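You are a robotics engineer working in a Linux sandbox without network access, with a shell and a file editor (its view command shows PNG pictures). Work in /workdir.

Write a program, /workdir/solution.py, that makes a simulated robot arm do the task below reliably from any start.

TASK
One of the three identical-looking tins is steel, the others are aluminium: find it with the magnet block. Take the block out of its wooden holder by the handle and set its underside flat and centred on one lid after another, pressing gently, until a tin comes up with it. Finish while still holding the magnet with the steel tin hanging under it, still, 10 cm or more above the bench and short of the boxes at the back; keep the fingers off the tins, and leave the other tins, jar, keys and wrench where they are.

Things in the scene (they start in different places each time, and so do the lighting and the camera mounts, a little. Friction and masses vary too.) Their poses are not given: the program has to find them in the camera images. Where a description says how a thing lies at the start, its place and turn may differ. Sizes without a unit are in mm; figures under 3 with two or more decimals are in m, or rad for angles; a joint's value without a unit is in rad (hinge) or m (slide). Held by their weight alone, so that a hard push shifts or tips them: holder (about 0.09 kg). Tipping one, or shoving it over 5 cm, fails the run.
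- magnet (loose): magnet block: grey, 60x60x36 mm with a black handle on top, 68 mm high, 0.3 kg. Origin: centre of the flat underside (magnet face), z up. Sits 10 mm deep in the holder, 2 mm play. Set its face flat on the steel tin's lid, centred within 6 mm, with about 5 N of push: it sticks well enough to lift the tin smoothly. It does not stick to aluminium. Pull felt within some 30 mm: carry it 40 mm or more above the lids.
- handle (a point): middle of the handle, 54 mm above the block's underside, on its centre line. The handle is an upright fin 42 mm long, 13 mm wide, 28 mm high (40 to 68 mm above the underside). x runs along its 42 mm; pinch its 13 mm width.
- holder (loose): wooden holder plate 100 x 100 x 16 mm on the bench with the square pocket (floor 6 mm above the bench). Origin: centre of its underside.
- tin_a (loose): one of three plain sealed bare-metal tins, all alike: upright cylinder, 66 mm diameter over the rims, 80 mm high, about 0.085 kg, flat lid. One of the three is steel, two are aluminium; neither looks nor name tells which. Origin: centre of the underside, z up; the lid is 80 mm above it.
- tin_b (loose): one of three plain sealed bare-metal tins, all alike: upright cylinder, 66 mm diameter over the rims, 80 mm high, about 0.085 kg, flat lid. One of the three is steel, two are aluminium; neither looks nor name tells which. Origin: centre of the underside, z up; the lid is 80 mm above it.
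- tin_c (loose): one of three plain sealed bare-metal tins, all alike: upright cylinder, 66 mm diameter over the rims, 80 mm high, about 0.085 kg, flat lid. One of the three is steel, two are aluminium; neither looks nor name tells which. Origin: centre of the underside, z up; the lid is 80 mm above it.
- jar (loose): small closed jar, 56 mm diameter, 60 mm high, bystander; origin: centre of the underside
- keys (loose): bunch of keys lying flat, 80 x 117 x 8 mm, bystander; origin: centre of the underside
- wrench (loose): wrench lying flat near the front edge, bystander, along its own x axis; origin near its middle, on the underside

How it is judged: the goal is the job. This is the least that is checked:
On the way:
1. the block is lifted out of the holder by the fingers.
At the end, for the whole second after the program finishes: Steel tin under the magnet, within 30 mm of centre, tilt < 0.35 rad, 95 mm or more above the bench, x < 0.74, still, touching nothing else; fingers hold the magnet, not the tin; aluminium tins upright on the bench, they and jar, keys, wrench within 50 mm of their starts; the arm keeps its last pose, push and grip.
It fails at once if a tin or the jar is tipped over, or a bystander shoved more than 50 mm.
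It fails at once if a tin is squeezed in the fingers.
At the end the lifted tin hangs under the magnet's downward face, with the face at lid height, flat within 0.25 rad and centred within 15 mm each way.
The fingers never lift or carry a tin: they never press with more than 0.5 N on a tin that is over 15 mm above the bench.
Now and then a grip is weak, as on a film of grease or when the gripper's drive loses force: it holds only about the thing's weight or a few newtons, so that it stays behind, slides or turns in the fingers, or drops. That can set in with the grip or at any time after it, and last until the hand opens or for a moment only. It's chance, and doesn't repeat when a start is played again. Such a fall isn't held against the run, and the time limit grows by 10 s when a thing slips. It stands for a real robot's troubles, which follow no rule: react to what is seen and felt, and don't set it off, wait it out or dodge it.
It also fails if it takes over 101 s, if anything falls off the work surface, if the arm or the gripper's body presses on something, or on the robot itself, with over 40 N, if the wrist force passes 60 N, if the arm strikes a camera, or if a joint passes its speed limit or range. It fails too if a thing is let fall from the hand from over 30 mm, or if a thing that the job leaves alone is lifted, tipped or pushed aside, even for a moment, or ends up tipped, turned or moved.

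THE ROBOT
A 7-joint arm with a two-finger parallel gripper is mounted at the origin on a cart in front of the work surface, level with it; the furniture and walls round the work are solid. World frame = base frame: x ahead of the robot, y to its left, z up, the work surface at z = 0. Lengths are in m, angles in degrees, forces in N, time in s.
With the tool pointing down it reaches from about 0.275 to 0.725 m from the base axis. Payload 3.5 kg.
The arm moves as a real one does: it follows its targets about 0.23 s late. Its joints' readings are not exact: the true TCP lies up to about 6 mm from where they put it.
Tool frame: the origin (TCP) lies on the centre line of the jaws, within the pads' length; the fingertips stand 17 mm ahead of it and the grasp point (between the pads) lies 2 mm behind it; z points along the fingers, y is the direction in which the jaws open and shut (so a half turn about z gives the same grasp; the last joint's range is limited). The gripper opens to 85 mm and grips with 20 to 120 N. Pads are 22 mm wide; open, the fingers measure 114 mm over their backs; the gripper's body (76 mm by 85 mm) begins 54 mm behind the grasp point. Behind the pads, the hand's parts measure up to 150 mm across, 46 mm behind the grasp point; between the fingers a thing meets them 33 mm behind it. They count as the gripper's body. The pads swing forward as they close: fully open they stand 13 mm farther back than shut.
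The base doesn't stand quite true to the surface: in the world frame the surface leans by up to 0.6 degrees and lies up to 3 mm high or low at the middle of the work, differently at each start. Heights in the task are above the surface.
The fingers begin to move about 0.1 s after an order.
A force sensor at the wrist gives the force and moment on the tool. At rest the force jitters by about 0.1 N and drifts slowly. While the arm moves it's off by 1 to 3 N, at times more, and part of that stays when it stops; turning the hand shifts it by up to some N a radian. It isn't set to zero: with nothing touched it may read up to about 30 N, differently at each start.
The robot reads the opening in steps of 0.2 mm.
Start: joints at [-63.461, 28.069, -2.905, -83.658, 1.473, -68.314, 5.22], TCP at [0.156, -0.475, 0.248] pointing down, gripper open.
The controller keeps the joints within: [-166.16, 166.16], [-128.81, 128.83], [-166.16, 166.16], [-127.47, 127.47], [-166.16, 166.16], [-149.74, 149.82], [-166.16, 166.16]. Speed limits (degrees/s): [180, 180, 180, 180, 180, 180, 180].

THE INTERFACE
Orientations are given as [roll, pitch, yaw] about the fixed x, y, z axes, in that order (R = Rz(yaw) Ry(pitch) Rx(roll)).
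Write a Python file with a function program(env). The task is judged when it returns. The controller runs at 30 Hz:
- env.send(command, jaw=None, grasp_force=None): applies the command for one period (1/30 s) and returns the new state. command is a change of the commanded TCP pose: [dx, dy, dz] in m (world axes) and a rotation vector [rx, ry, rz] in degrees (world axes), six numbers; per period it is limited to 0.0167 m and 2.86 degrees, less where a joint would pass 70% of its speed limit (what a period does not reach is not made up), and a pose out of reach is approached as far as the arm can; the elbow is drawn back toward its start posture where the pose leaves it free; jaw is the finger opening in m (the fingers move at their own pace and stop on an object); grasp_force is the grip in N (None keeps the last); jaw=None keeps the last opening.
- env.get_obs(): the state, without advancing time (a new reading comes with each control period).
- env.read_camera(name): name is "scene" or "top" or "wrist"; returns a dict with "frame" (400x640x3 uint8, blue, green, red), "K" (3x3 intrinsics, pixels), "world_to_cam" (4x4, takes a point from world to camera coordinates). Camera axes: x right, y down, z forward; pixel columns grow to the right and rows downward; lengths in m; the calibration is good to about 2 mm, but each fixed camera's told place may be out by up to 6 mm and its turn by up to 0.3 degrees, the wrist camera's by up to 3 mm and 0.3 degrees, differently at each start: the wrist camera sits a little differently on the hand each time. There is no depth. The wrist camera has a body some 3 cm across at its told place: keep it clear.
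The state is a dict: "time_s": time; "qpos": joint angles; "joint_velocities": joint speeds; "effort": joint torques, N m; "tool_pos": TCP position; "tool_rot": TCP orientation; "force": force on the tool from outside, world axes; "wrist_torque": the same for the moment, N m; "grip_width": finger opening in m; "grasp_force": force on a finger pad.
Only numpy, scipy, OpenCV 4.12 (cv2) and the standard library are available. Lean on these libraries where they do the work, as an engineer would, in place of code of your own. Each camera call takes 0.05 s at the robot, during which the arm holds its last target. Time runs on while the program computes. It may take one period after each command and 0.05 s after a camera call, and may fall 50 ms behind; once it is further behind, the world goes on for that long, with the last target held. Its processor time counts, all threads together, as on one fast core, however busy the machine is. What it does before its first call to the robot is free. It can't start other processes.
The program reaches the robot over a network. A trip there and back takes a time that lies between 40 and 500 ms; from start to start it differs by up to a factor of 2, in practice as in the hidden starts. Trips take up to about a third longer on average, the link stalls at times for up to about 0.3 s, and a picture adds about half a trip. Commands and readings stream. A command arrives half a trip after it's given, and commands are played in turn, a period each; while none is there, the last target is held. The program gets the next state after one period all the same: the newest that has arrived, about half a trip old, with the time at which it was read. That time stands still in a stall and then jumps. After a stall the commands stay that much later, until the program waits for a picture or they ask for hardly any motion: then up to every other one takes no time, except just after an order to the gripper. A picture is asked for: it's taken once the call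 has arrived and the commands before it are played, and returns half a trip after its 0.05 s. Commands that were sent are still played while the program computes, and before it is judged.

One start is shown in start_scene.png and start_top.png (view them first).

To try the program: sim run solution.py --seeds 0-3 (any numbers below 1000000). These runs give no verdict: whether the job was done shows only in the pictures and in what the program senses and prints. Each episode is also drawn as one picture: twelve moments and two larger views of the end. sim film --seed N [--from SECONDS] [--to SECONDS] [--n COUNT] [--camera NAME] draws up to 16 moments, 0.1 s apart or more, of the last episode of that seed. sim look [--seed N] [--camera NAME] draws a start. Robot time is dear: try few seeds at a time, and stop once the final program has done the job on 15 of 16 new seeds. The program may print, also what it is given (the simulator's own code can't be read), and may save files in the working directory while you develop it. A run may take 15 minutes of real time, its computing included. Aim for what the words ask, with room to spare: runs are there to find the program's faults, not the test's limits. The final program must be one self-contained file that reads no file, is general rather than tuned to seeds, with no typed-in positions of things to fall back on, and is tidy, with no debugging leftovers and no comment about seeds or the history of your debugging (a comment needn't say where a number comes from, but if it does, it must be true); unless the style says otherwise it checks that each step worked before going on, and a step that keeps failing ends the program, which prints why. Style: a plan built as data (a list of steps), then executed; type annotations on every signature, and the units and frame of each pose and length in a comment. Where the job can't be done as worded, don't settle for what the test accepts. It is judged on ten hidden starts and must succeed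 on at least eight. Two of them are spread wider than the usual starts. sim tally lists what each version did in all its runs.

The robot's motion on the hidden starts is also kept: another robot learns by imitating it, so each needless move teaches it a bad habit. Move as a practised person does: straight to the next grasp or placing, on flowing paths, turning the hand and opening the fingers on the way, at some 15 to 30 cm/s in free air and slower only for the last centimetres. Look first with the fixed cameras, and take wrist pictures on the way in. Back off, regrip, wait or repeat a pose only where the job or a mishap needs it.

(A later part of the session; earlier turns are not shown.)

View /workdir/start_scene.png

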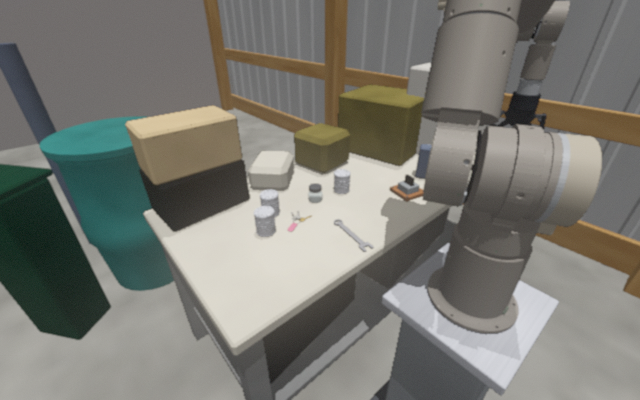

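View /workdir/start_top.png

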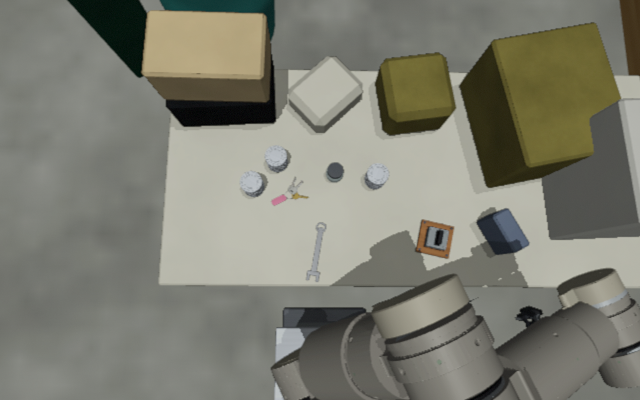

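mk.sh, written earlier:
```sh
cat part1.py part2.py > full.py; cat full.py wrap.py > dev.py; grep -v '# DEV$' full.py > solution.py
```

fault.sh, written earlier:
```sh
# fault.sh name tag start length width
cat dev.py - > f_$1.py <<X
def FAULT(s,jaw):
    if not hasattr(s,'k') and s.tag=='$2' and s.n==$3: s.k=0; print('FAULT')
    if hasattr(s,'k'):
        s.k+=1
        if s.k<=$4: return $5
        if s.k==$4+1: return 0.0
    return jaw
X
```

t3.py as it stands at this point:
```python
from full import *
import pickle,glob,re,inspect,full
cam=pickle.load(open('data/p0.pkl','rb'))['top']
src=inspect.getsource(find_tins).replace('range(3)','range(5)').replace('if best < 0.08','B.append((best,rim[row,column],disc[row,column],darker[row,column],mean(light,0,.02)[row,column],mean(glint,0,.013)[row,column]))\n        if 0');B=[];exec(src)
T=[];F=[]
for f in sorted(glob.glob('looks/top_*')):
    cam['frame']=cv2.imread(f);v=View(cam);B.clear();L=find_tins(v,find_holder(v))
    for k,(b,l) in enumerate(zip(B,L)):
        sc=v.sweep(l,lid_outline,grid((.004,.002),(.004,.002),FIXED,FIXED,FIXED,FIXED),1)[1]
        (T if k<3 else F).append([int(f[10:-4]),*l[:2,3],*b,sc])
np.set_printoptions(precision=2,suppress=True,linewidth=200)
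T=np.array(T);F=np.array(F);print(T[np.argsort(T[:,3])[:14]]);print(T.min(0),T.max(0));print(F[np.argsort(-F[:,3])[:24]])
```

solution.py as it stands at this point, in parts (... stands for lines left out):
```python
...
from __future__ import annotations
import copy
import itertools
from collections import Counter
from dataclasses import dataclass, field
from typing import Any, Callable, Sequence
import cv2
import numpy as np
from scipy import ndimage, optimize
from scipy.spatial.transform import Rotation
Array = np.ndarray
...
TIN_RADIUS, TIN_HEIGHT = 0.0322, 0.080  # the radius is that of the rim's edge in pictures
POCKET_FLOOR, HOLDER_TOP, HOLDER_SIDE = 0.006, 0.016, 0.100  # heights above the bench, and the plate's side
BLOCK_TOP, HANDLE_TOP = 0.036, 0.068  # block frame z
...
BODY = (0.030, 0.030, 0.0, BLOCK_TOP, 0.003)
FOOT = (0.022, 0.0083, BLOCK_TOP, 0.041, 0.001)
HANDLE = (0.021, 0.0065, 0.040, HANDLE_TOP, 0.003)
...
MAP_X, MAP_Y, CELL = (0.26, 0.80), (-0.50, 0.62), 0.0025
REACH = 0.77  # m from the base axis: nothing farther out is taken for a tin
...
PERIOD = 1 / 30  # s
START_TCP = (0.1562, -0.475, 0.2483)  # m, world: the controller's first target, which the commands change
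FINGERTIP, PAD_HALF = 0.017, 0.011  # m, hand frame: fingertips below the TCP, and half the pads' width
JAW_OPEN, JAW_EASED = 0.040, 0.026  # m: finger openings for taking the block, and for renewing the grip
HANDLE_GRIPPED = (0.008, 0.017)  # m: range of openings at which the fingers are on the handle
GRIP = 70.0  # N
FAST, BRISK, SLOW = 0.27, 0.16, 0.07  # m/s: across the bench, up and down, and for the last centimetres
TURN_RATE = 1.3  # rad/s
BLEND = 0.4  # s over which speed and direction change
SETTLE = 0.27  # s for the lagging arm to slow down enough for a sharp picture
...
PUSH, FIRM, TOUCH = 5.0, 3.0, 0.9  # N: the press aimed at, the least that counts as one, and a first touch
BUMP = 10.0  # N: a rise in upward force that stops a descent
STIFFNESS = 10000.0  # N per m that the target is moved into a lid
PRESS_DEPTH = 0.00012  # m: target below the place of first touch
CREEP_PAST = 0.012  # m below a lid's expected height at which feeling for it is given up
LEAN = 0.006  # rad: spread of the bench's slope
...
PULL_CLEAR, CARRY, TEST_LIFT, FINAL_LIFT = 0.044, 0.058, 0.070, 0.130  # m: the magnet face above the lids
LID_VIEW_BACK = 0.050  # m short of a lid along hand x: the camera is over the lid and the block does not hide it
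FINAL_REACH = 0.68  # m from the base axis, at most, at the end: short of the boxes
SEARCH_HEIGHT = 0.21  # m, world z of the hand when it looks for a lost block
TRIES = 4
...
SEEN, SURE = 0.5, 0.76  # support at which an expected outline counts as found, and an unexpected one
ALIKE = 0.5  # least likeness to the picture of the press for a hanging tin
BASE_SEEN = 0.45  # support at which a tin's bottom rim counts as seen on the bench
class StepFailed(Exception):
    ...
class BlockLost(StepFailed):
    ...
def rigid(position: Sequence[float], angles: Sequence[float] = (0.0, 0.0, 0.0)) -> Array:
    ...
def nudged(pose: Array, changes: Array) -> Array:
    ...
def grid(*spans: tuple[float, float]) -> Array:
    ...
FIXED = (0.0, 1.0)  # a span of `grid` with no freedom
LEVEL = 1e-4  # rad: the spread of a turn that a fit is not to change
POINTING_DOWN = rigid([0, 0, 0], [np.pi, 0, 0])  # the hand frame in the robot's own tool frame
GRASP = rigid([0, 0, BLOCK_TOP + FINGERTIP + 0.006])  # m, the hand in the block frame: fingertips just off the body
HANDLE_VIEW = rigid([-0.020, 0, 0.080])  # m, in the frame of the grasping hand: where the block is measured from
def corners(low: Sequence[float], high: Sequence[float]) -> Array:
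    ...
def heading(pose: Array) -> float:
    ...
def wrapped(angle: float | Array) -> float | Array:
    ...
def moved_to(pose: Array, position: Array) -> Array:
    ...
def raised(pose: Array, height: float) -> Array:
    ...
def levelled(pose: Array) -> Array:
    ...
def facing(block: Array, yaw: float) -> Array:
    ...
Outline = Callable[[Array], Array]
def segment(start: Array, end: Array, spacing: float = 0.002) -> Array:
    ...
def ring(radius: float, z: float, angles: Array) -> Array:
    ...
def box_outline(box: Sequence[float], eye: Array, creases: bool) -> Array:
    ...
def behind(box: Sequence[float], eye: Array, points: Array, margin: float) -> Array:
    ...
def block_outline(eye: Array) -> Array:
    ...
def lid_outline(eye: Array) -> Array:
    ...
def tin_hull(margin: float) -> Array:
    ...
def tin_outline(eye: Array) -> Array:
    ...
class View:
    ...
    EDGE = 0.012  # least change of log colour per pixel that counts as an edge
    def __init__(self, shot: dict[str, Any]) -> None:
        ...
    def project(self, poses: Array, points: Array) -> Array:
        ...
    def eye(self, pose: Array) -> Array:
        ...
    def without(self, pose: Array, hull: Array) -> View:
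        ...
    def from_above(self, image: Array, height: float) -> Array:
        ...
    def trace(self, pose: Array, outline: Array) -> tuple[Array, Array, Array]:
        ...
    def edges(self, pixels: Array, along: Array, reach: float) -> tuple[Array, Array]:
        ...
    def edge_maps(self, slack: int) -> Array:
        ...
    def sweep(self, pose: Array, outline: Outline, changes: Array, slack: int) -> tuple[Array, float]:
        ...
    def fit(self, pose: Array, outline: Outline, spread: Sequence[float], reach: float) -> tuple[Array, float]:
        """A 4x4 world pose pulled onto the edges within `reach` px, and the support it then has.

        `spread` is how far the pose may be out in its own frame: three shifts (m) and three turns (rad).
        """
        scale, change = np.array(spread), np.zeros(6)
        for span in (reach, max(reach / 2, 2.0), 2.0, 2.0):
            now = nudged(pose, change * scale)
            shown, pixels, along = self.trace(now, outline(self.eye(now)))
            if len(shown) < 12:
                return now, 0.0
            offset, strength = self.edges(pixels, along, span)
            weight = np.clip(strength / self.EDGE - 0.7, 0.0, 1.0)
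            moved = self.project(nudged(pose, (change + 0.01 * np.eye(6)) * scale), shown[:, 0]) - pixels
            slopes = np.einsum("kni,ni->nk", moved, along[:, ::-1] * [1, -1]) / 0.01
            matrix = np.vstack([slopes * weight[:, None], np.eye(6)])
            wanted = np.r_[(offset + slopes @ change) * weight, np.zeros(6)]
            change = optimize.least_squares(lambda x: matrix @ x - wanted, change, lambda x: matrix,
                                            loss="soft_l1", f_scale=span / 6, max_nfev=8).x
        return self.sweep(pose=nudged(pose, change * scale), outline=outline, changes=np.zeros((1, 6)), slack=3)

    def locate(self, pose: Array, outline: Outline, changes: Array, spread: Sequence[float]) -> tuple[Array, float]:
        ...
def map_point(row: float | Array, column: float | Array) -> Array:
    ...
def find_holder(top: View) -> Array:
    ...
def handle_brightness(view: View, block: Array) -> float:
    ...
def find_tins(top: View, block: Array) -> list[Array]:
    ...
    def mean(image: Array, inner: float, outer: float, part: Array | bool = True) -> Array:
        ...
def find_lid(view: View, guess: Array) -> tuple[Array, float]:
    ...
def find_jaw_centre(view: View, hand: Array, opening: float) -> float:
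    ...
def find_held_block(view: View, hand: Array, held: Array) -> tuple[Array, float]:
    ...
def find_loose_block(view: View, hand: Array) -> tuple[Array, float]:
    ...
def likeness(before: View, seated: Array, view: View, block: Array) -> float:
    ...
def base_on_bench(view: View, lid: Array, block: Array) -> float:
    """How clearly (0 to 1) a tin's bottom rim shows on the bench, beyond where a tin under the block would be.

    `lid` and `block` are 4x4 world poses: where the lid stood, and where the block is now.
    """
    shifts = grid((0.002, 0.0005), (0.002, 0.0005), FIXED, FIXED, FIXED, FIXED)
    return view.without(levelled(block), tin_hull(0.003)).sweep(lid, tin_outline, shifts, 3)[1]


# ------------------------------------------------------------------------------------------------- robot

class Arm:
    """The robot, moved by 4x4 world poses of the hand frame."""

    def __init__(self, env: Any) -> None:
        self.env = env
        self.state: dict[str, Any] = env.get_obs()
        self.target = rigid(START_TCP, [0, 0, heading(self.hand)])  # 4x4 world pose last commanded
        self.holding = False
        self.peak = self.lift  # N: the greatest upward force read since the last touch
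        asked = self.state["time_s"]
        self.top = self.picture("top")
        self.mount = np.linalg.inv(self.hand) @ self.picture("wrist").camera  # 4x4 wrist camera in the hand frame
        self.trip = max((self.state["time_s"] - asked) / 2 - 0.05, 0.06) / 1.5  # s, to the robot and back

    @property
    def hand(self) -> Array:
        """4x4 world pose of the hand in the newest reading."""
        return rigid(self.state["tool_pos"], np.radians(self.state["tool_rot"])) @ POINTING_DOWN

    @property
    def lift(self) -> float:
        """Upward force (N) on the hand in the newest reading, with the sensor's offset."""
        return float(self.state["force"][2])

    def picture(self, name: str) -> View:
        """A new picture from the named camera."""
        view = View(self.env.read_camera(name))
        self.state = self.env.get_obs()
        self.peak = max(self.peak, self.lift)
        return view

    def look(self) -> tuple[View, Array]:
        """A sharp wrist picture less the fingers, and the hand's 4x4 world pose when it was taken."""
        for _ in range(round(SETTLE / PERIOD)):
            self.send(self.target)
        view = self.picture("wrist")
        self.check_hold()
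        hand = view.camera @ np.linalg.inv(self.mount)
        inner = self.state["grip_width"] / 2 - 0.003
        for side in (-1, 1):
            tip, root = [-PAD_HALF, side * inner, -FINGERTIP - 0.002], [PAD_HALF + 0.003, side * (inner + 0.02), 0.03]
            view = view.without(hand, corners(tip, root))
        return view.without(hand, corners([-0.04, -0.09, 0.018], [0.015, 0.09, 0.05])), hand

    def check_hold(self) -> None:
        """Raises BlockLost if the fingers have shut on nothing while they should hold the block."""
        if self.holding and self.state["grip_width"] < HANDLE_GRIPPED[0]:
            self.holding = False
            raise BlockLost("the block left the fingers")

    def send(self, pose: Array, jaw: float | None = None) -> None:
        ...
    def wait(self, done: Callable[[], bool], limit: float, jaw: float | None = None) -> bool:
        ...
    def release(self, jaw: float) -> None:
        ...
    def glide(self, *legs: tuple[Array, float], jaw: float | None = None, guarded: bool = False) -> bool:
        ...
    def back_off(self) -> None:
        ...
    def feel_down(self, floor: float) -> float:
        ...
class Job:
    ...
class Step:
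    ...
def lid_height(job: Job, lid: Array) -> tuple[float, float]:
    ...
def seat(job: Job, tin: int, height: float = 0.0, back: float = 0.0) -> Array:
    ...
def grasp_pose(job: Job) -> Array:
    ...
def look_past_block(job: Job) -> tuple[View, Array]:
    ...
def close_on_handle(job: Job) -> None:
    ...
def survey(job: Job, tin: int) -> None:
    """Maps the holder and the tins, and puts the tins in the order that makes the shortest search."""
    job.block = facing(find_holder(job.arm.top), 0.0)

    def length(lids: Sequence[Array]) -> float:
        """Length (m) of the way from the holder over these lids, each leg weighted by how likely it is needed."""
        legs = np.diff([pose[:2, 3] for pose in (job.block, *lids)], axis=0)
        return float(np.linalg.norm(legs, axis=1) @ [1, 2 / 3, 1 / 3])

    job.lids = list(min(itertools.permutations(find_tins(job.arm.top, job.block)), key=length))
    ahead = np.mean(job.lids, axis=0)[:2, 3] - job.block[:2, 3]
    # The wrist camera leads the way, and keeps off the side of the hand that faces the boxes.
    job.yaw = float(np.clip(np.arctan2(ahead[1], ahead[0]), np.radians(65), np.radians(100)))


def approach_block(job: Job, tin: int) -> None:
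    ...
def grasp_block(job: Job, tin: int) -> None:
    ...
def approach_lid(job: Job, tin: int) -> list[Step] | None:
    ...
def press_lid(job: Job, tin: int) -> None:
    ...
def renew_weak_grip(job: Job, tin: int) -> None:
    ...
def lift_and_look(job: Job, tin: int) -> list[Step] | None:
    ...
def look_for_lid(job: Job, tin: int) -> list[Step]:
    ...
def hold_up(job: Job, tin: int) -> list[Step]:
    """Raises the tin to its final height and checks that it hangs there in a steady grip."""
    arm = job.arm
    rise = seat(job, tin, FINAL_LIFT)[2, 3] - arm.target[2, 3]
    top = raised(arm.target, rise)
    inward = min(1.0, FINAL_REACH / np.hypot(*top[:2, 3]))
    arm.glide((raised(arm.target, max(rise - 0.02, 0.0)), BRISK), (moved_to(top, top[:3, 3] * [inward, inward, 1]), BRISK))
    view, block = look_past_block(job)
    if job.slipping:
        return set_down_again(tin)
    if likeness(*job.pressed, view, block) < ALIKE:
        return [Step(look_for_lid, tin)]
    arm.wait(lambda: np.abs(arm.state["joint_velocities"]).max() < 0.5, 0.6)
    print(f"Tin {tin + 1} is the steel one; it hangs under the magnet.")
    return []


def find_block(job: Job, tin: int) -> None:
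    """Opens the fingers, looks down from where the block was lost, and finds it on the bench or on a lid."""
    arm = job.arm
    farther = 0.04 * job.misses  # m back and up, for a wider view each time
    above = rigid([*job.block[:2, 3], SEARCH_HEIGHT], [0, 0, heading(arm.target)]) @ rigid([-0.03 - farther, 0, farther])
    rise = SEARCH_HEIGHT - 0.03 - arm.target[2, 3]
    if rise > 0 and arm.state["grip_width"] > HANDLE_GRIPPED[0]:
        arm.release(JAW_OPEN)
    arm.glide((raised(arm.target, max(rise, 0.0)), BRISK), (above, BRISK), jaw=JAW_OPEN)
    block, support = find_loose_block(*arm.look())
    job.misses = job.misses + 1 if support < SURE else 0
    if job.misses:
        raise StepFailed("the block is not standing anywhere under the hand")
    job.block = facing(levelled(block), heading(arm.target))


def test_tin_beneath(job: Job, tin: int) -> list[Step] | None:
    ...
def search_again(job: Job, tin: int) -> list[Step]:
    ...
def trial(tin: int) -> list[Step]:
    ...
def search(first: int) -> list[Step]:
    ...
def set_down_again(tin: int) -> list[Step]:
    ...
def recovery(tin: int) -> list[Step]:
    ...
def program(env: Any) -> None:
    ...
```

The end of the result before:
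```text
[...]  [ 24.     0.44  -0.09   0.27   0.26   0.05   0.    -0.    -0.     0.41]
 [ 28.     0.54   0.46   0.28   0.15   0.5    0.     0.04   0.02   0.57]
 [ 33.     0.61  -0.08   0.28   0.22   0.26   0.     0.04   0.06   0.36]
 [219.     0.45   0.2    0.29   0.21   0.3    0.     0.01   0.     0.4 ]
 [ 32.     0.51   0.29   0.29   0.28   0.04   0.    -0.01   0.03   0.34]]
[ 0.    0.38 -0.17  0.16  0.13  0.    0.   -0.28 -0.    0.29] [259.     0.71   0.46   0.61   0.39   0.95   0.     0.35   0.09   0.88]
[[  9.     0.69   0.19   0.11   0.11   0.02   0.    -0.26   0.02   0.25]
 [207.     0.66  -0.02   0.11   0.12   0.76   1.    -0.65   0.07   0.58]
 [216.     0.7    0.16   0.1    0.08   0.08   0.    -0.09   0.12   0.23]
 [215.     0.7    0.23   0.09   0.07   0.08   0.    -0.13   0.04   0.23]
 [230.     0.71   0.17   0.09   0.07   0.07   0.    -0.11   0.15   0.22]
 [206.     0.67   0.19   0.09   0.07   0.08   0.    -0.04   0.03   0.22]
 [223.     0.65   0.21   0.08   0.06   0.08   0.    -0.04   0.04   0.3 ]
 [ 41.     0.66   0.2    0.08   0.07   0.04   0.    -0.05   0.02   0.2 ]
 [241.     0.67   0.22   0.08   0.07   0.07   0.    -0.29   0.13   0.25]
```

```bash
cd /workdir; python3 - <<'E'
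s=open('part2.py').read()
def rep(a,b):
    global s
    assert a in s,a
    s=s.replace(a,b)
def cut(a,b,new):
    global s
    i=s.index(a);j=s.index(b,i);s=s[:i]+new+s[j:]
cut('        asked = self.state["time_s"]\n','    @property\n    def hand','''        self.calls: list[float] = []  # s that each picture took
        self.mount = np.linalg.inv(self.hand) @ self.picture("wrist").camera  # 4x4 wrist camera in the hand frame

    @property
    def trip(self) -> float:
        """Time (s) to the robot and back: a picture takes one and a half of these, and 0.05 s."""
        return max(float(np.median(self.calls)) - 0.05, 0.06) / 1.5

''')
rep('''        view = View(self.env.read_camera(name))
        self.state = self.env.get_obs()
        self.peak = max(self.peak, self.lift)
        return view
''','''        asked, shot = self.state["time_s"], self.env.read_camera(name)
        self.state = self.env.get_obs()
        self.calls.append(self.state["time_s"] - asked)
        self.peak = max(self.peak, self.lift)
        return View(shot)
''')
rep('''        inner = self.state''','''        if np.linalg.norm(hand[:3, 3] - self.target[:3, 3]) > 0.010:  # the controller dropped motion out of reach
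            self.target = hand
        inner = self.state''')
rep("    job.block = facing(find_holder(job.arm.top), 0.0)","    top = job.arm.picture(\"top\")\n    job.block = facing(find_holder(top), 0.0)")
rep("find_tins(job.arm.top,","find_tins(top,")
rep('''    above = rigid([*job.block[:2, 3], SEARCH_HEIGHT], [0, 0, heading(arm.target)]) @ rigid([-0.03 - farther, 0, farther])
''','''    above = rigid([*job.block[:2, 3], SEARCH_HEIGHT + farther], [0, 0, heading(arm.target)])
    above = above @ rigid([-0.03 - farther, 0, 0])
''')
rep('''    arm.glide((raised(arm.target, max(rise - 0.02, 0.0)), BRISK), (moved_to(top, top[:3, 3] * [inward, inward, 1]), BRISK))
''','''    clear = raised(arm.target, max(rise - 0.02, 0.0))
    arm.glide((clear, BRISK), (moved_to(top, top[:3, 3] * [inward, inward, 1]), BRISK))
''')
rep('"push", round','"trip", round(arm.trip, 2), "push", round')
s=s.replace("self.lift","self.upward").replace("arm.lift","arm.upward").replace("def lift(self)","def upward(self)")
open('part2.py','w').write(s)
s=open('part1.py').read()
rep("return self.sweep(pose=nudged(pose, change * scale), outline=outline, changes=np.zeros((1, 6)), slack=3)","return self.sweep(nudged(pose, change * scale), outline, np.zeros((1, 6)), 3)")
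open('part1.py','w').write(s)
E
sh mk.sh; awk 'length>120{print FILENAME": "FNR}' solution.py; cat solution.py | head -420
```

```bash
cd /workdir; sh fault.sh a approach_lid 1 16 0.02; sh fault.sh c lift_and_look 1 18 0.02; sh fault.sh b approach_lid 42 8 0.02; sim run f_c.py --seeds 24; sim run f_b.py --seeds 12
```

```text
"""Find the steel tin with the magnet block and hold it up.

The top camera maps the bench; the wrist camera measures the block and each lid on the way in; the wrist
force sensor ends each press. Lengths are in m, angles in rad, forces in N and times in s throughout.
Frames: world (robot base), hand (at the TCP, x towards the wrist camera, z up when the fingers point down),
block (centre of the magnet face, z up, x along the handle) and tin (centre of the lid, z up).
"""
from __future__ import annotations

import copy
import itertools
from collections import Counter
from dataclasses import dataclass, field
from typing import Any, Callable, Sequence

import cv2
import numpy as np
from scipy import ndimage, optimize
from scipy.spatial.transform import Rotation

Array = np.ndarray

# Things, in m.
TIN_RADIUS, TIN_HEIGHT = 0.0322, 0.080  # the radius is that of the rim's edge in pictures
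POCKET_FLOOR, HOLDER_TOP, HOLDER_SIDE = 0.006, 0.016, 0.100  # heights above the bench, and the plate's side
BLOCK_TOP, HANDLE_TOP = 0.036, 0.068  # block frame z
# Rounded boxes that make up the block: (half length, half width, bottom z, top z, edge radius), block frame.
BODY = (0.030, 0.030, 0.0, BLOCK_TOP, 0.003)
FOOT = (0.022, 0.0083, BLOCK_TOP, 0.041, 0.001)
HANDLE = (0.021, 0.0065, 0.040, HANDLE_TOP, 0.003)

# The map of the bench: (low, high) world x and y, and the size of a cell, in m.
MAP_X, MAP_Y, CELL = (0.26, 0.80), (-0.50, 0.62), 0.0025
REACH = 0.77  # m from the base axis: nothing farther out is taken for a tin

# The robot.
PERIOD = 1 / 30  # s
START_TCP = (0.1562, -0.475, 0.2483)  # m, world: the controller's first target, which the commands change
FINGERTIP, PAD_HALF = 0.017, 0.011  # m, hand frame: fingertips below the TCP, and half the pads' width
JAW_OPEN, JAW_EASED = 0.040, 0.026  # m: finger openings for taking the block, and for renewing the grip
HANDLE_GRIPPED = (0.008, 0.017)  # m: range of openings at which the fingers are on the handle
GRIP = 70.0  # N
FAST, BRISK, SLOW = 0.27, 0.16, 0.07  # m/s: across the bench, up and down, and for the last centimetres
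TURN_RATE = 1.3  # rad/s
BLEND = 0.4  # s over which speed and direction change
SETTLE = 0.27  # s for the lagging arm to slow down enough for a sharp picture

# The press.
PUSH, FIRM, TOUCH = 5.0, 3.0, 0.9  # N: the press aimed at, the least that counts as one, and a first touch
BUMP = 10.0  # N: a rise in upward force that stops a descent
STIFFNESS = 10000.0  # N per m that the target is moved into a lid
PRESS_DEPTH = 0.00012  # m: target below the place of first touch
CREEP_PAST = 0.012  # m below a lid's expected height at which feeling for it is given up
LEAN = 0.006  # rad: spread of the bench's slope

# The way.
PULL_CLEAR, CARRY, TEST_LIFT, FINAL_LIFT = 0.044, 0.058, 0.070, 0.130  # m: the magnet face above the lids
LID_VIEW_BACK = 0.050  # m short of a lid along hand x: the camera is over the lid and the block does not hide it
FINAL_REACH = 0.68  # m from the base axis, at most, at the end: short of the boxes
SEARCH_HEIGHT = 0.21  # m, world z of the hand when it looks for a lost block
TRIES = 4

# Evidence in pictures, each from 0 to 1.
SEEN, SURE = 0.5, 0.76  # support at which an expected outline counts as found, and an unexpected one
ALIKE = 0.5  # least likeness to the picture of the press for a hanging tin
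BASE_SEEN = 0.45  # support at which a tin's bottom rim counts as seen on the bench


class StepFailed(Exception):
    """A step's check did not pass."""


class BlockLost(StepFailed):
    """The block is not in the fingers, and has to be looked for."""


# ---------------------------------------------------------------------------------------------- geometry

def rigid(position: Sequence[float], angles: Sequence[float] = (0.0, 0.0, 0.0)) -> Array:
    """4x4 pose from a position (m) and [roll, pitch, yaw] (rad), both in the parent frame."""
    pose = np.eye(4)
    pose[:3, :3] = Rotation.from_euler("xyz", angles).as_matrix()
    pose[:3, 3] = position
    return pose


def nudged(pose: Array, changes: Array) -> Array:
    """A 4x4 pose moved by one or many [shift (m), rotation vector (rad)], given in its own frame."""
    step = np.zeros(changes.shape[:-1] + (4, 4))
    step[..., :3, :3] = Rotation.from_rotvec(changes[..., 3:]).as_matrix()
    step[..., :3, 3] = changes[..., :3]
    step[..., 3, 3] = 1.0
    return pose @ step


def grid(*spans: tuple[float, float]) -> Array:
    """All pose changes for six (half range, step) spans: shifts in m, then turns in rad."""
    axes = [np.arange(-round(half / step), round(half / step) + 1) * step for half, step in spans]
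    return np.stack(np.meshgrid(*axes, indexing="ij"), axis=-1).reshape(-1, 6)


FIXED = (0.0, 1.0)  # a span of `grid` with no freedom
LEVEL = 1e-4  # rad: the spread of a turn that a fit is not to change
POINTING_DOWN = rigid([0, 0, 0], [np.pi, 0, 0])  # the hand frame in the robot's own tool frame
GRASP = rigid([0, 0, BLOCK_TOP + FINGERTIP + 0.006])  # m, the hand in the block frame: fingertips just off the body
HANDLE_VIEW = rigid([-0.020, 0, 0.080])  # m, in the frame of the grasping hand: where the block is measured from


def corners(low: Sequence[float], high: Sequence[float]) -> Array:
    """The eight corners (m) of the box between two opposite ones."""
    return np.array(list(itertools.product(*zip(low, high))))


def heading(pose: Array) -> float:
    """Direction (rad) of a pose's x axis about the parent's z axis."""
    return float(np.arctan2(pose[1, 0], pose[0, 0]))


def wrapped(angle: float | Array) -> float | Array:
    """The same angle (rad) between -pi and pi."""
    return (angle + np.pi) % (2 * np.pi) - np.pi


def moved_to(pose: Array, position: Array) -> Array:
    """A 4x4 world pose with its origin put at a world position (m)."""
    return rigid(position - pose[:3, 3]) @ pose


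def raised(pose: Array, height: float) -> Array:
    """A 4x4 world pose moved up by `height` m."""
    return rigid([0, 0, height]) @ pose


def levelled(pose: Array) -> Array:
    """A 4x4 pose less any roll and pitch too small for the wrist camera to tell from level."""
    return rigid(pose[:3, 3], [0, 0, heading(pose)]) if pose[2, 2] > np.cos(np.radians(5)) else pose


def facing(block: Array, yaw: float) -> Array:
    """Of a block's two equivalent 4x4 world poses, the one nearer to world `yaw` (rad) that the last joint allows."""
    outward = np.arctan2(block[1, 3], block[0, 3])
    wanted = outward + np.clip(wrapped(yaw - outward), -0.95, 0.95)
    return block if np.cos(heading(block) - wanted) > 0 else block @ rigid([0, 0, 0], [0, 0, np.pi])


# An outline is an (N, 2, 3) array: points on visible edges (m) and the edges' directions, in the thing's frame.
Outline = Callable[[Array], Array]


def segment(start: Array, end: Array, spacing: float = 0.002) -> Array:
    """Outline of a straight edge between two points (m), sampled every `spacing` m."""
    length = np.linalg.norm(end - start)
    points = np.linspace(start, end, max(2, int(length / spacing)))
    return np.stack([points, np.broadcast_to((end - start) / length, points.shape)], axis=1)


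def ring(radius: float, z: float, angles: Array) -> Array:
    """Outline of a level circle about the z axis (m) at the given angles (rad)."""
    cos, sin, zero = np.cos(angles), np.sin(angles), np.zeros_like(angles)
    return np.stack([np.c_[radius * cos, radius * sin, zero + z], np.c_[-sin, cos, zero]], axis=1)


def box_outline(box: Sequence[float], eye: Array, creases: bool) -> Array:
    """Contour of a rounded box seen from `eye` (m, block frame), with or without the edges inside it."""
    half = np.array([box[0], box[1], (box[3] - box[2]) / 2])
    centre, radius, axes = np.array([0.0, 0.0, (box[2] + box[3]) / 2]), box[4], np.eye(3)
    edges = []
    for along, first, second in itertools.product(range(3), (-1, 1), (-1, 1)):
        normals = np.array([first * axes[along - 1], second * axes[along - 2]])
        middle = centre + normals.sum(axis=0) * (half - radius)
        facing = normals @ (eye - middle) > radius
        if not facing.any() or (facing.all() and not creases):
            continue
        out = normals.sum(axis=0) if facing.all() else np.cross(axes[along], eye - middle)
        middle = middle + radius * out * np.sign(out @ normals[np.argmin(facing)]) / np.linalg.norm(out)
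        reach = axes[along] * max(half[along] - radius - 0.001, 0.0005)
        edges.append(segment(middle - reach, middle + reach))
    return np.concatenate(edges)


def behind(box: Sequence[float], eye: Array, points: Array, margin: float) -> Array:
    """Which points a box, grown by `margin`, covers as seen from `eye` (all in m, block frame)."""
    low = np.array([-box[0], -box[1], box[2]]) - margin
    high = np.array([box[0], box[1], box[3]]) + margin
    cuts = (np.array([low, high])[:, None] - eye) / (points - eye + 1e-12)
    return cuts.min(axis=0).max(axis=1) < cuts.max(axis=0).min(axis=1)


def block_outline(eye: Array) -> Array:
    """Edges of the magnet block that show from `eye` (m, block frame)."""
    body, foot, handle = box_outline(BODY, eye, True), box_outline(FOOT, eye, False), box_outline(HANDLE, eye, False)
    return np.concatenate([body[~behind(HANDLE, eye, body[:, 0], 0.001)],
                           foot[~behind(HANDLE, eye, foot[:, 0], 0.0)],
                           handle[~behind(FOOT, eye, handle[:, 0], 0.0)]])


def lid_outline(eye: Array) -> Array:
    """The lid's rim (tin frame), which shows from any `eye` above it."""
    return ring(TIN_RADIUS, 0.0, np.linspace(0, 2 * np.pi, 120, endpoint=False))


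def tin_hull(margin: float) -> Array:
    """Points (m, tin frame) whose hull is a tin made wider by `margin` m."""
    around = np.linspace(0, 2 * np.pi, 32)
    return np.concatenate([ring(TIN_RADIUS + margin, z, around)[:, 0] for z in (0.0, -TIN_HEIGHT)])


def tin_outline(eye: Array) -> Array:
    """Contour of a tin's wall and bottom rim seen from `eye` (m, tin frame)."""
    towards = np.arctan2(eye[1], eye[0])
    spread = np.arccos(min(TIN_RADIUS / np.hypot(eye[0], eye[1]), 0.99))
    flanks = ring(TIN_RADIUS - 0.001, 0.0, towards + np.array([-spread, spread]))[:, 0]
    bottom = ring(TIN_RADIUS, -TIN_HEIGHT, towards + np.linspace(-spread, spread, 40))
    return np.concatenate([bottom] + [segment(top, top - [0, 0, TIN_HEIGHT], 0.004) for top in flanks])


# ------------------------------------------------------------------------------------------------ vision

class View:
    """One calibrated picture. `clear` marks the pixels that are not hidden by the hand or its load."""

    EDGE = 0.012  # least change of log colour per pixel that counts as an edge

    def __init__(self, shot: dict[str, Any]) -> None:
        self.frame: Array = shot["frame"]
        self.camera: Array = np.linalg.inv(shot["world_to_cam"])  # 4x4, camera in the world frame, m
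        self.matrix: Array = shot["K"] @ shot["world_to_cam"][:3]  # world (m) to pixels
        self.clear = np.zeros(self.frame.shape[:2], np.uint8)
        self.clear[3:-3, 3:-3] = 1
        self.maps: dict[int, Array] = {}
        # Brightness, blueness and redness of the log picture: shadows change only the first.
        mix = np.array([[0.3, 0.4, 0.3], [2.0, -1.4, -0.6], [0.0, -1.0, 1.0]], np.float32)
        self.colour = cv2.transform(cv2.log(cv2.GaussianBlur(self.frame + np.float32(20), (0, 0), 0.7)), mix)

    def project(self, poses: Array, points: Array) -> Array:
        """Pixels of points (m) given in the frame of one or many 4x4 world poses."""
        matrices = self.matrix @ poses
        rays = points @ np.swapaxes(matrices[..., :3], -1, -2) + matrices[..., None, :, 3]
        return rays[..., :2] / rays[..., 2:]

    def eye(self, pose: Array) -> Array:
        """The camera's place (m) in the frame of a 4x4 world pose."""
        return np.linalg.solve(pose, self.camera[:, 3])[:3]

    def without(self, pose: Array, hull: Array) -> View:
        """This view less the part covered by a convex hull of points (m) in the frame of a 4x4 world pose."""
        view = copy.copy(self)
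        pixels = np.round(self.project(pose, hull)).astype(np.int32)
        view.clear = cv2.fillConvexPoly(self.clear.copy(), cv2.convexHull(pixels), 0)
        return view

    def from_above(self, image: Array, height: float) -> Array:
        """An image of this view laid on the map (rows world x, columns world y) at world z = `height` m."""
        cells = np.array([[0, CELL, MAP_X[0]], [CELL, 0, MAP_Y[0]], [0, 0, height], [0, 0, 1]])
        size = (round(np.ptp(MAP_Y) / CELL), round(np.ptp(MAP_X) / CELL))
        return cv2.warpPerspective(image, self.matrix @ cells, size, flags=cv2.INTER_LINEAR | cv2.WARP_INVERSE_MAP)

    def trace(self, pose: Array, outline: Array) -> tuple[Array, Array, Array]:
        """The unhidden part of an outline at a 4x4 world pose, its pixels, and its unit directions there."""
        pixels = self.project(pose, outline[:, 0])
        along = self.project(pose, outline[:, 0] + 1e-4 * outline[:, 1]) - pixels
        along /= np.linalg.norm(along, axis=1, keepdims=True)
        shown = ndimage.map_coordinates(self.clear, pixels.T[::-1], order=0) > 0
        return outline[shown], pixels[shown], along[shown]

    def edges(self, pixels: Array, along: Array, reach: float) -> tuple[Array, Array]:
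        """Offset (px, to the left of `along`) and strength of the best edge within `reach` px of each pixel."""
        offsets = np.arange(-reach - 1.0, reach + 1.01, 0.25)
        lines = pixels[:, None] + offsets[:, None] * (along[:, None, ::-1] * [1, -1])
        profile = sum(cv2.remap(self.colour, (lines + side * along[:, None]).astype(np.float32), None,
                                cv2.INTER_LINEAR, borderMode=cv2.BORDER_REPLICATE) for side in (-1.5, 0, 1.5)) / 3
        profile[..., 0] = np.exp(profile[..., 0] - profile[..., 0].mean(axis=1, keepdims=True))  # log biases edges
        slope, offsets = np.linalg.norm(profile[:, 6:] - profile[:, :-6], axis=2) / 1.5, offsets[3:-3]
        peaks = (slope[:, 1:-1] >= slope[:, :-2]) & (slope[:, 1:-1] > slope[:, 2:])
        slope, offsets = slope[:, 1:-1] * peaks, offsets[1:-1]
        best = np.argmax(np.sqrt(slope) * np.exp(-0.5 * (offsets / reach) ** 2), axis=1)
        return offsets[best], slope[np.arange(len(best)), best]

    def edge_maps(self, slack: int) -> Array:
        """For eight directions, how clearly (0 to 1) an edge runs that way within `slack` px of each pixel."""
        if slack not in self.maps:
            dx, dy = (cv2.Sobel(self.colour, -1, *order, scale=1 / 8) for order in ((1, 0), (0, 1)))
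            xx, xy, yy = (cv2.transform(a * b, np.ones((1, 3))) for a, b in ((dx, dx), (dx, dy), (dy, dy)))
            total, size, maps = xx + yy + (1.5 * self.EDGE) ** 2, (slack, slack), []
            for angle in np.arange(8) * np.pi / 8:
                cos, sin = float(np.cos(angle)), float(np.sin(angle))
                share = (sin * sin * xx - 2 * sin * cos * xy + cos * cos * yy) / total
                maps.append(cv2.blur(cv2.dilate(cv2.pow(share, 3), np.ones(size)), size))
            self.maps[slack] = np.array(maps)
        return self.maps[slack]

    def sweep(self, pose: Array, outline: Outline, changes: Array, slack: int) -> tuple[Array, float]:
        """The change of a 4x4 world pose whose outline best meets edges within `slack` px, and its support.

        Support runs from 0 to 1: how clearly, on average, the unhidden outline lies on edges that run its way.
        """
        shown, _, along = self.trace(pose, outline(self.eye(pose))[::2])
        if len(shown) < 6:
            return pose, 0.0
        poses = nudged(pose, changes)
        sector = np.round(np.arctan2(along[:, 1], along[:, 0]) / np.pi * 8).astype(int) % 8
        pixels = np.round(self.project(poses, shown[:, 0])).astype(int)
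        column, row = np.moveaxis(np.clip(pixels, 0, np.array(self.clear.shape[::-1]) - 1), -1, 0)
        scores = np.where(self.clear[row, column], self.edge_maps(slack)[sector, row, column], 0.25).mean(axis=1)
        return poses[np.argmax(scores)], float(scores.max())

    def fit(self, pose: Array, outline: Outline, spread: Sequence[float], reach: float) -> tuple[Array, float]:
        """A 4x4 world pose pulled onto the edges within `reach` px, and the support it then has.

        `spread` is how far the pose may be out in its own frame: three shifts (m) and three turns (rad).
        """
        scale, change = np.array(spread), np.zeros(6)
        for span in (reach, max(reach / 2, 2.0), 2.0, 2.0):
            now = nudged(pose, change * scale)
            shown, pixels, along = self.trace(now, outline(self.eye(now)))
            if len(shown) < 12:
                return now, 0.0
            offset, strength = self.edges(pixels, along, span)
            weight = np.clip(strength / self.EDGE - 0.7, 0.0, 1.0)
            moved = self.project(nudged(pose, (change + 0.01 * np.eye(6)) * scale), shown[:, 0]) - pixels
            slopes = np.einsum("kni,ni->nk", moved, along[:, ::-1] * [1, -1]) / 0.01
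            matrix = np.vstack([slopes * weight[:, None], np.eye(6)])
            wanted = np.r_[(offset + slopes @ change) * weight, np.zeros(6)]
            change = optimize.least_squares(lambda x: matrix @ x - wanted, change, lambda x: matrix,
                                            loss="soft_l1", f_scale=span / 6, max_nfev=8).x
        return self.sweep(nudged(pose, change * scale), outline, np.zeros((1, 6)), 3)

    def locate(self, pose: Array, outline: Outline, changes: Array, spread: Sequence[float]) -> tuple[Array, float]:
        """Best of the changes of a 4x4 world pose, refined as in `fit`, and its support."""
        return self.fit(self.sweep(pose, outline, changes, 3)[0], outline, spread, 4.0)


def map_point(row: float | Array, column: float | Array) -> Array:
    """World x and y (m) of a map cell."""
    return np.array([MAP_X[0] + row * CELL, MAP_Y[0] + column * CELL])


def find_holder(top: View) -> Array:
    """4x4 world pose of the block in its holder, from the orange plate and the dark handle on it."""
    _, blue, red = cv2.split(top.from_above(top.colour, HOLDER_TOP))
    orange = (red - np.median(red) > 0.13) & (blue - np.median(blue) < -0.15)
    contours = cv2.findContours(orange.astype(np.uint8), cv2.RETR_EXTERNAL, cv2.CHAIN_APPROX_NONE)[0]
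    squares = [box for box in map(cv2.minAreaRect, contours)
               if np.allclose(np.array(box[1]) * CELL, HOLDER_SIDE, atol=0.015)]
    if not squares:
        raise StepFailed("the holder is not in the top picture")
    (column, row), _, angle = min(squares, key=lambda box: np.abs(np.array(box[1]) * CELL - HOLDER_SIDE).sum())
    poses = [rigid([*map_point(row, column), POCKET_FLOOR], [0, 0, np.radians(turn - angle)]) for turn in (0, 90)]
    return min(poses, key=lambda pose: handle_brightness(top, pose))


def handle_brightness(view: View, block: Array) -> float:
    """Mean log brightness along the handle's ridge, were the block at this 4x4 world pose."""
    ridge = np.linspace([-0.018, 0, HANDLE_TOP - 0.003], [0.018, 0, HANDLE_TOP - 0.003], 15)
    return float(ndimage.map_coordinates(view.colour[..., 0], view.project(block, ridge).T[::-1], order=1).mean())


def find_tins(top: View, block: Array) -> list[Array]:
    """4x4 world poses of the three lids, away from the 4x4 world pose `block`.

    A lid is a smooth disc with a glinting rim, bluer than the bench unless the picture is washed out.
    """
    grey = cv2.cvtColor(top.frame, cv2.COLOR_BGR2GRAY)
    glint = np.abs(np.log((grey + np.float32(8)) / (cv2.medianBlur(grey, 3) + np.float32(8))))
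    glint = top.from_above(np.clip((glint - 0.008) / 0.03, 0, 1), TIN_HEIGHT)
    light, blue, red = (layer - np.median(layer) for layer in cv2.split(top.from_above(top.colour, TIN_HEIGHT)))
    rows, columns = np.mgrid[-22:23, -22:23] * CELL
    radius, angle = np.hypot(rows, columns), np.arctan2(rows, columns)

    def mean(image: Array, inner: float, outer: float, part: Array | bool = True) -> Array:
        """Mean of a map over (part of) the ring between two radii (m) round each cell."""
        kernel = (radius >= inner) & (radius < outer) & part
        return cv2.filter2D(image.astype(np.float32), -1, kernel / kernel.sum())

    sectors = [mean(glint, 0.021, 0.034, np.cos(angle - turn) > 0.866) for turn in np.arange(8) * np.pi / 4]
    rim = np.sort(sectors, axis=0)[:4].mean(axis=0) - 0.5 * mean(glint, 0, 0.013) - 0.7 * mean(glint, 0.04, 0.05)
    bluish = np.clip(blue / 0.11, 0, 1)
    disc = mean(bluish, 0, 0.033) - mean(bluish, 0.036, 0.045)
    darker = np.clip((mean(light, 0.04, 0.05) - mean(light, 0, 0.02) - 0.15) / 0.3, 0, 1)  # the jar's lid
    coloured = (np.abs(red) > 0.13) | (blue > 0.35) | (light < -0.9)
    score = rim + 0.25 * disc - 0.2 * darker - mean(coloured, 0, 0.033)
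    x, y = map_point(*np.indices(score.shape))
    score[(np.hypot(x, y) > REACH) | (np.hypot(x - block[0, 3], y - block[1, 3]) < 0.06)] = -1.0
    score = np.pad(score[20:-20, 20:-20], 20, constant_values=-1.0)  # the rings must lie within the map
    lids = []
    for _ in range(3):
        _, best, _, (column, row) = cv2.minMaxLoc(score)
        if best < 0.08:
            raise StepFailed(f"only {len(lids)} of the three tins show in the top picture")
        lids.append(rigid([*map_point(row, column), TIN_HEIGHT]))
        cv2.circle(score, (column, row), round(0.06 / CELL), -1.0, -1)
    return lids


def find_lid(view: View, guess: Array) -> tuple[Array, float]:
    """4x4 world pose and support of a lid in a wrist picture, near the 4x4 world pose `guess`."""
    changes = grid((0.036, 0.0012), (0.036, 0.0012), (0.004, 0.004), FIXED, FIXED, FIXED)
    return view.locate(guess, lid_outline, changes, [0.01, 0.01, 0.01, LEVEL, LEVEL, LEVEL])


def find_jaw_centre(view: View, hand: Array, opening: float) -> float:
    """Hand y (m) midway between the dark pads, `opening` m apart, in a wrist picture: the camera's mounting error."""
    places = np.arange(-0.005, 0.005, 0.0001)
    found = []
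    for side in (-1, 1):
        points = np.array([[x, side * opening / 2 + y, 0.002 - FINGERTIP] for y in places for x in (-0.006, 0, 0.006)])
        light = ndimage.map_coordinates(view.colour[..., 0], view.project(hand, points).T[::-1], order=1)
        found.append(places[np.argmin(side * np.gradient(light.reshape(-1, 3).mean(axis=1)))])
    return float(np.mean(found)) if abs(found[0] - found[1]) < 0.003 else 0.0


def find_held_block(view: View, hand: Array, held: Array) -> tuple[Array, float]:
    """4x4 world pose and support of the block in the hand (4x4 world pose), last at `held` in the hand frame."""
    spread = [0.01, 0.01, 0.01, 0.01, 0.1, 0.02]
    near = grid((0.004, 0.001), (0.004, 0.001), (0.004, 0.004), FIXED, FIXED, FIXED)
    found = [view.locate(hand @ held, block_outline, near, spread)]
    if found[0][1] < SURE:  # it may have slid or turned between the pads
        far = grid((0.016, 0.001), (0.003, 0.001), (0.016, 0.004), FIXED, FIXED, FIXED)
        for pitch in np.linspace(-0.6, 0.6, 9):
            start = hand @ rigid([0, 0, -0.008], [0, pitch, 0]) @ np.linalg.inv(GRASP)
```

```text
seed 24: ran (35.16 s, 1.31 s of it while the program computed)
  peaks (forces smoothed over 0.04 s; joint_speed as a share of its limit): {'wrist_N': 15.38, 'joint_speed': 0.35}
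  printed:
    block [ 0.429 -0.201  0.006] lids [ 0.412 -0.085] [0.478 0.15 ] [0.59  0.263] trip 0.18
    block [ 439.9 -212.1    6.6] [0.2 0.2 0. ] 0.95
    lid [421.4 -98.9  78.8] 0.78
    contact 1.04 doubt 2.9 trip 0.21 push 5.6 peak 5.6 11.3
    FAULT
    lift_and_look: the block left the fingers; looking for the block.
    found [421.7 -98.5  81.3] [-0.5  0.7 78.1] 0.97
    block [421.7 -98.6  81.5] [-0.6  1.2 78.1] 0.96
    alike 0.08 base 0.88
    Tin 1 stayed on the bench.
    lid [488.3 144.5  76.3] 0.67
    contact 2.09 doubt 3.5 trip 0.23 push 4.5 peak 4.8 24.7
    alike 0.1 base 0.9
    Tin 2 stayed on the bench.
    lid [604.4 257.2  80.2] 0.66
    contact 1.12 doubt 2.4 trip 0.23 push 11.4 peak 11.4 30.7
    alike 0.98 base 0.26
    final alike 0.99 support 0.91 off [0.2 0.3] at [0.604 0.257 0.214]
    Tin 3 is the steel one; it hangs under the magnet.
    saved 23
seed 24 drawn, picture: /workdir/pics/film_28_24.png
1 run
seed 12: ran (38.03 s, 0.94 s of it while the program computed)
  peaks (forces smoothed over 0.04 s; joint_speed as a share of its limit): {'wrist_N': 12.13, 'joint_speed': 0.35}
  printed:
    block [ 0.452 -0.281  0.006] lids [ 0.592 -0.105] [0.568 0.165] [0.558 0.272] trip 0.25
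    block [ 455.4 -290.7   13.6] [  0.    0.4 -22.6] 0.97
    FAULT
    approach_lid: the block left the fingers; looking for the block.
    found [ 527.7 -132.2    8.2] [-0.6  0.2 43.7] 0.95
    block [ 527.4 -132.7    7.5] [-0.8  1.4 43.6] 0.94
    lid [ 600.1 -112.8   89.1] 0.83
    contact 0.41 doubt 3.8 trip 0.32 push 4.0 peak 4.0 21.4
    alike 0.07 base 0.81
    Tin 1 stayed on the bench.
    lid [577.6 162.6  87.3] 0.83
    contact -1.6 doubt 3.7 trip 0.31 push 4.9 peak 4.9 33.2
    alike 0.98 base 0.1
    final alike 0.98 support 0.9 off [-0.3 -1.3] at [0.577 0.163 0.215]
    Tin 2 is the steel one; it hangs under the magnet.
    saved 24
seed 12 drawn, picture: /workdir/pics/film_29_12.png
1 run
```

```bash
cd /workdir; python3 - <<'E'
s=open('part2.py').read()
def rep(a,b):
    global s
    assert a in s,a
    s=s.replace(a,b)
rep('''        if np.linalg.norm(hand[:3, 3] - self.target[:3, 3]) > 0.010:  # the controller dropped motion out of reach
            self.target = hand
''','''        if self.off_target() and self.rest() and self.off_target():  # the controller dropped motion out of reach
            self.target = self.hand
''')
rep('''    def check_hold(''','''    def off_target(self) -> bool:
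        """Whether the hand is farther from its target than the arm's lag explains after a pause."""
        return bool(np.linalg.norm(self.hand[:3, 3] - self.target[:3, 3]) > 0.008)

    def rest(self) -> bool:
        """Waits for all joints to stand still; tells whether they do."""
        return self.wait(lambda: np.abs(self.state["joint_velocities"]).max() < 0.5, 0.6)

    def check_hold(''')
rep('''    arm.wait(lambda: np.abs(arm.state["joint_velocities"]).max() < 0.5, 0.6)
''','''    arm.rest()
''')
open('part2.py','w').write(s)
s=open('part1.py').read()
i=s.index('def box_outline');j=s.index('def behind');s=s[:i]+s[i:j].replace('facing','front')+s[j:]
open('part1.py','w').write(s)
E
sh mk.sh; python3 - <<'E'
from solution import *
import pickle,glob
cam=pickle.load(open('data/p0.pkl','rb'))['top'];Y=[]
for f in glob.glob('looks/top_*'):
    cam['frame']=cv2.imread(f);v=View(cam);h=find_holder(v);Y.append((np.degrees(heading(facing(h,0))),handle_brightness(v,h@rigid([0,0,0],[0,0,np.pi/2]))-handle_brightness(v,h)))
print(np.min(Y,0),np.max(Y,0))
E
awk 'length>120{print FILENAME": "FNR}' solution.py; sim run solution.py --seeds 1000-1007
```

```text
[-36.86989594   0.11990881] [34.50852203  0.65480924]
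seed 1000: ran (31.92 s, 0.21 s of it while the program computed)
  peaks (forces smoothed over 0.04 s; joint_speed as a share of its limit): {'wrist_N': 8.68, 'joint_speed': 0.36}
  printed:
    Tin 1 stayed on the bench.
    Tin 2 is the steel one; it hangs under the magnet.
seed 1001: ran (35.03 s, 0.28 s of it while the program computed)
  peaks (forces smoothed over 0.04 s; joint_speed as a share of its limit): {'wrist_N': 7.0, 'joint_speed': 0.35}
  printed:
    Tin 1 stayed on the bench.
    Tin 2 stayed on the bench.
    Tin 3 is the steel one; it hangs under the magnet.
seed 1002: ran (31.82 s, 0.33 s of it while the program computed)
  peaks (forces smoothed over 0.04 s; joint_speed as a share of its limit): {'wrist_N': 8.26, 'joint_speed': 0.35}
  printed:
    Tin 1 stayed on the bench.
    Tin 2 is the steel one; it hangs under the magnet.
seed 1003: ran (17.87 s, 0.26 s of it while the program computed)
  peaks (forces smoothed over 0.04 s; joint_speed as a share of its limit): {'wrist_N': 7.94, 'joint_speed': 0.32}
  printed:
    Tin 1 is the steel one; it hangs under the magnet.
seed 1004: ran (33.21 s, 0.25 s of it while the program computed)
  peaks (forces smoothed over 0.04 s; joint_speed as a share of its limit): {'wrist_N': 9.3, 'joint_speed': 0.32}
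  printed:
    Tin 1 stayed on the bench.
    Tin 2 stayed on the bench.
    Tin 3 is the steel one; it hangs under the magnet.
seed 1005: ran (31.41 s, 0.24 s of it while the program computed)
  peaks (forces smoothed over 0.04 s; joint_speed as a share of its limit): {'wrist_N': 10.85, 'joint_speed': 0.33}
  printed:
    Tin 1 stayed on the bench.
    Tin 2 stayed on the bench.
    Tin 3 is the steel one; it hangs under the magnet.
seed 1006: ran (34.12 s, 0.26 s of it while the program computed)
  peaks (forces smoothed over 0.04 s; joint_speed as a share of its limit): {'wrist_N': 9.26, 'joint_speed': 0.36}
  printed:
    Tin 1 stayed on the bench.
    Tin 2 stayed on the bench.
    Tin 3 is the steel one; it hangs under the magnet.
seed 1007: ran (16.96 s, 0.16 s of it while the program computed)
  peaks (forces smoothed over 0.04 s; joint_speed as a share of its limit): {'wrist_N': 11.72, 'joint_speed': 0.34}
  printed:
    Tin 1 is the steel one; it hangs under the magnet.
seed 1000 drawn, picture: /workdir/pics/film_37_1000.png
seed 1001 drawn, picture: /workdir/pics/film_37_1001.png
seed 1002 drawn, picture: /workdir/pics/film_37_1002.png
seed 1003 drawn, picture: /workdir/pics/film_37_1003.png
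seed 1004 drawn, picture: /workdir/pics/film_37_1004.png
seed 1005 drawn, picture: /workdir/pics/film_37_1005.png
seed 1006 drawn, picture: /workdir/pics/film_37_1006.png
seed 1007 drawn, picture: /workdir/pics/film_37_1007.png
8 run
```

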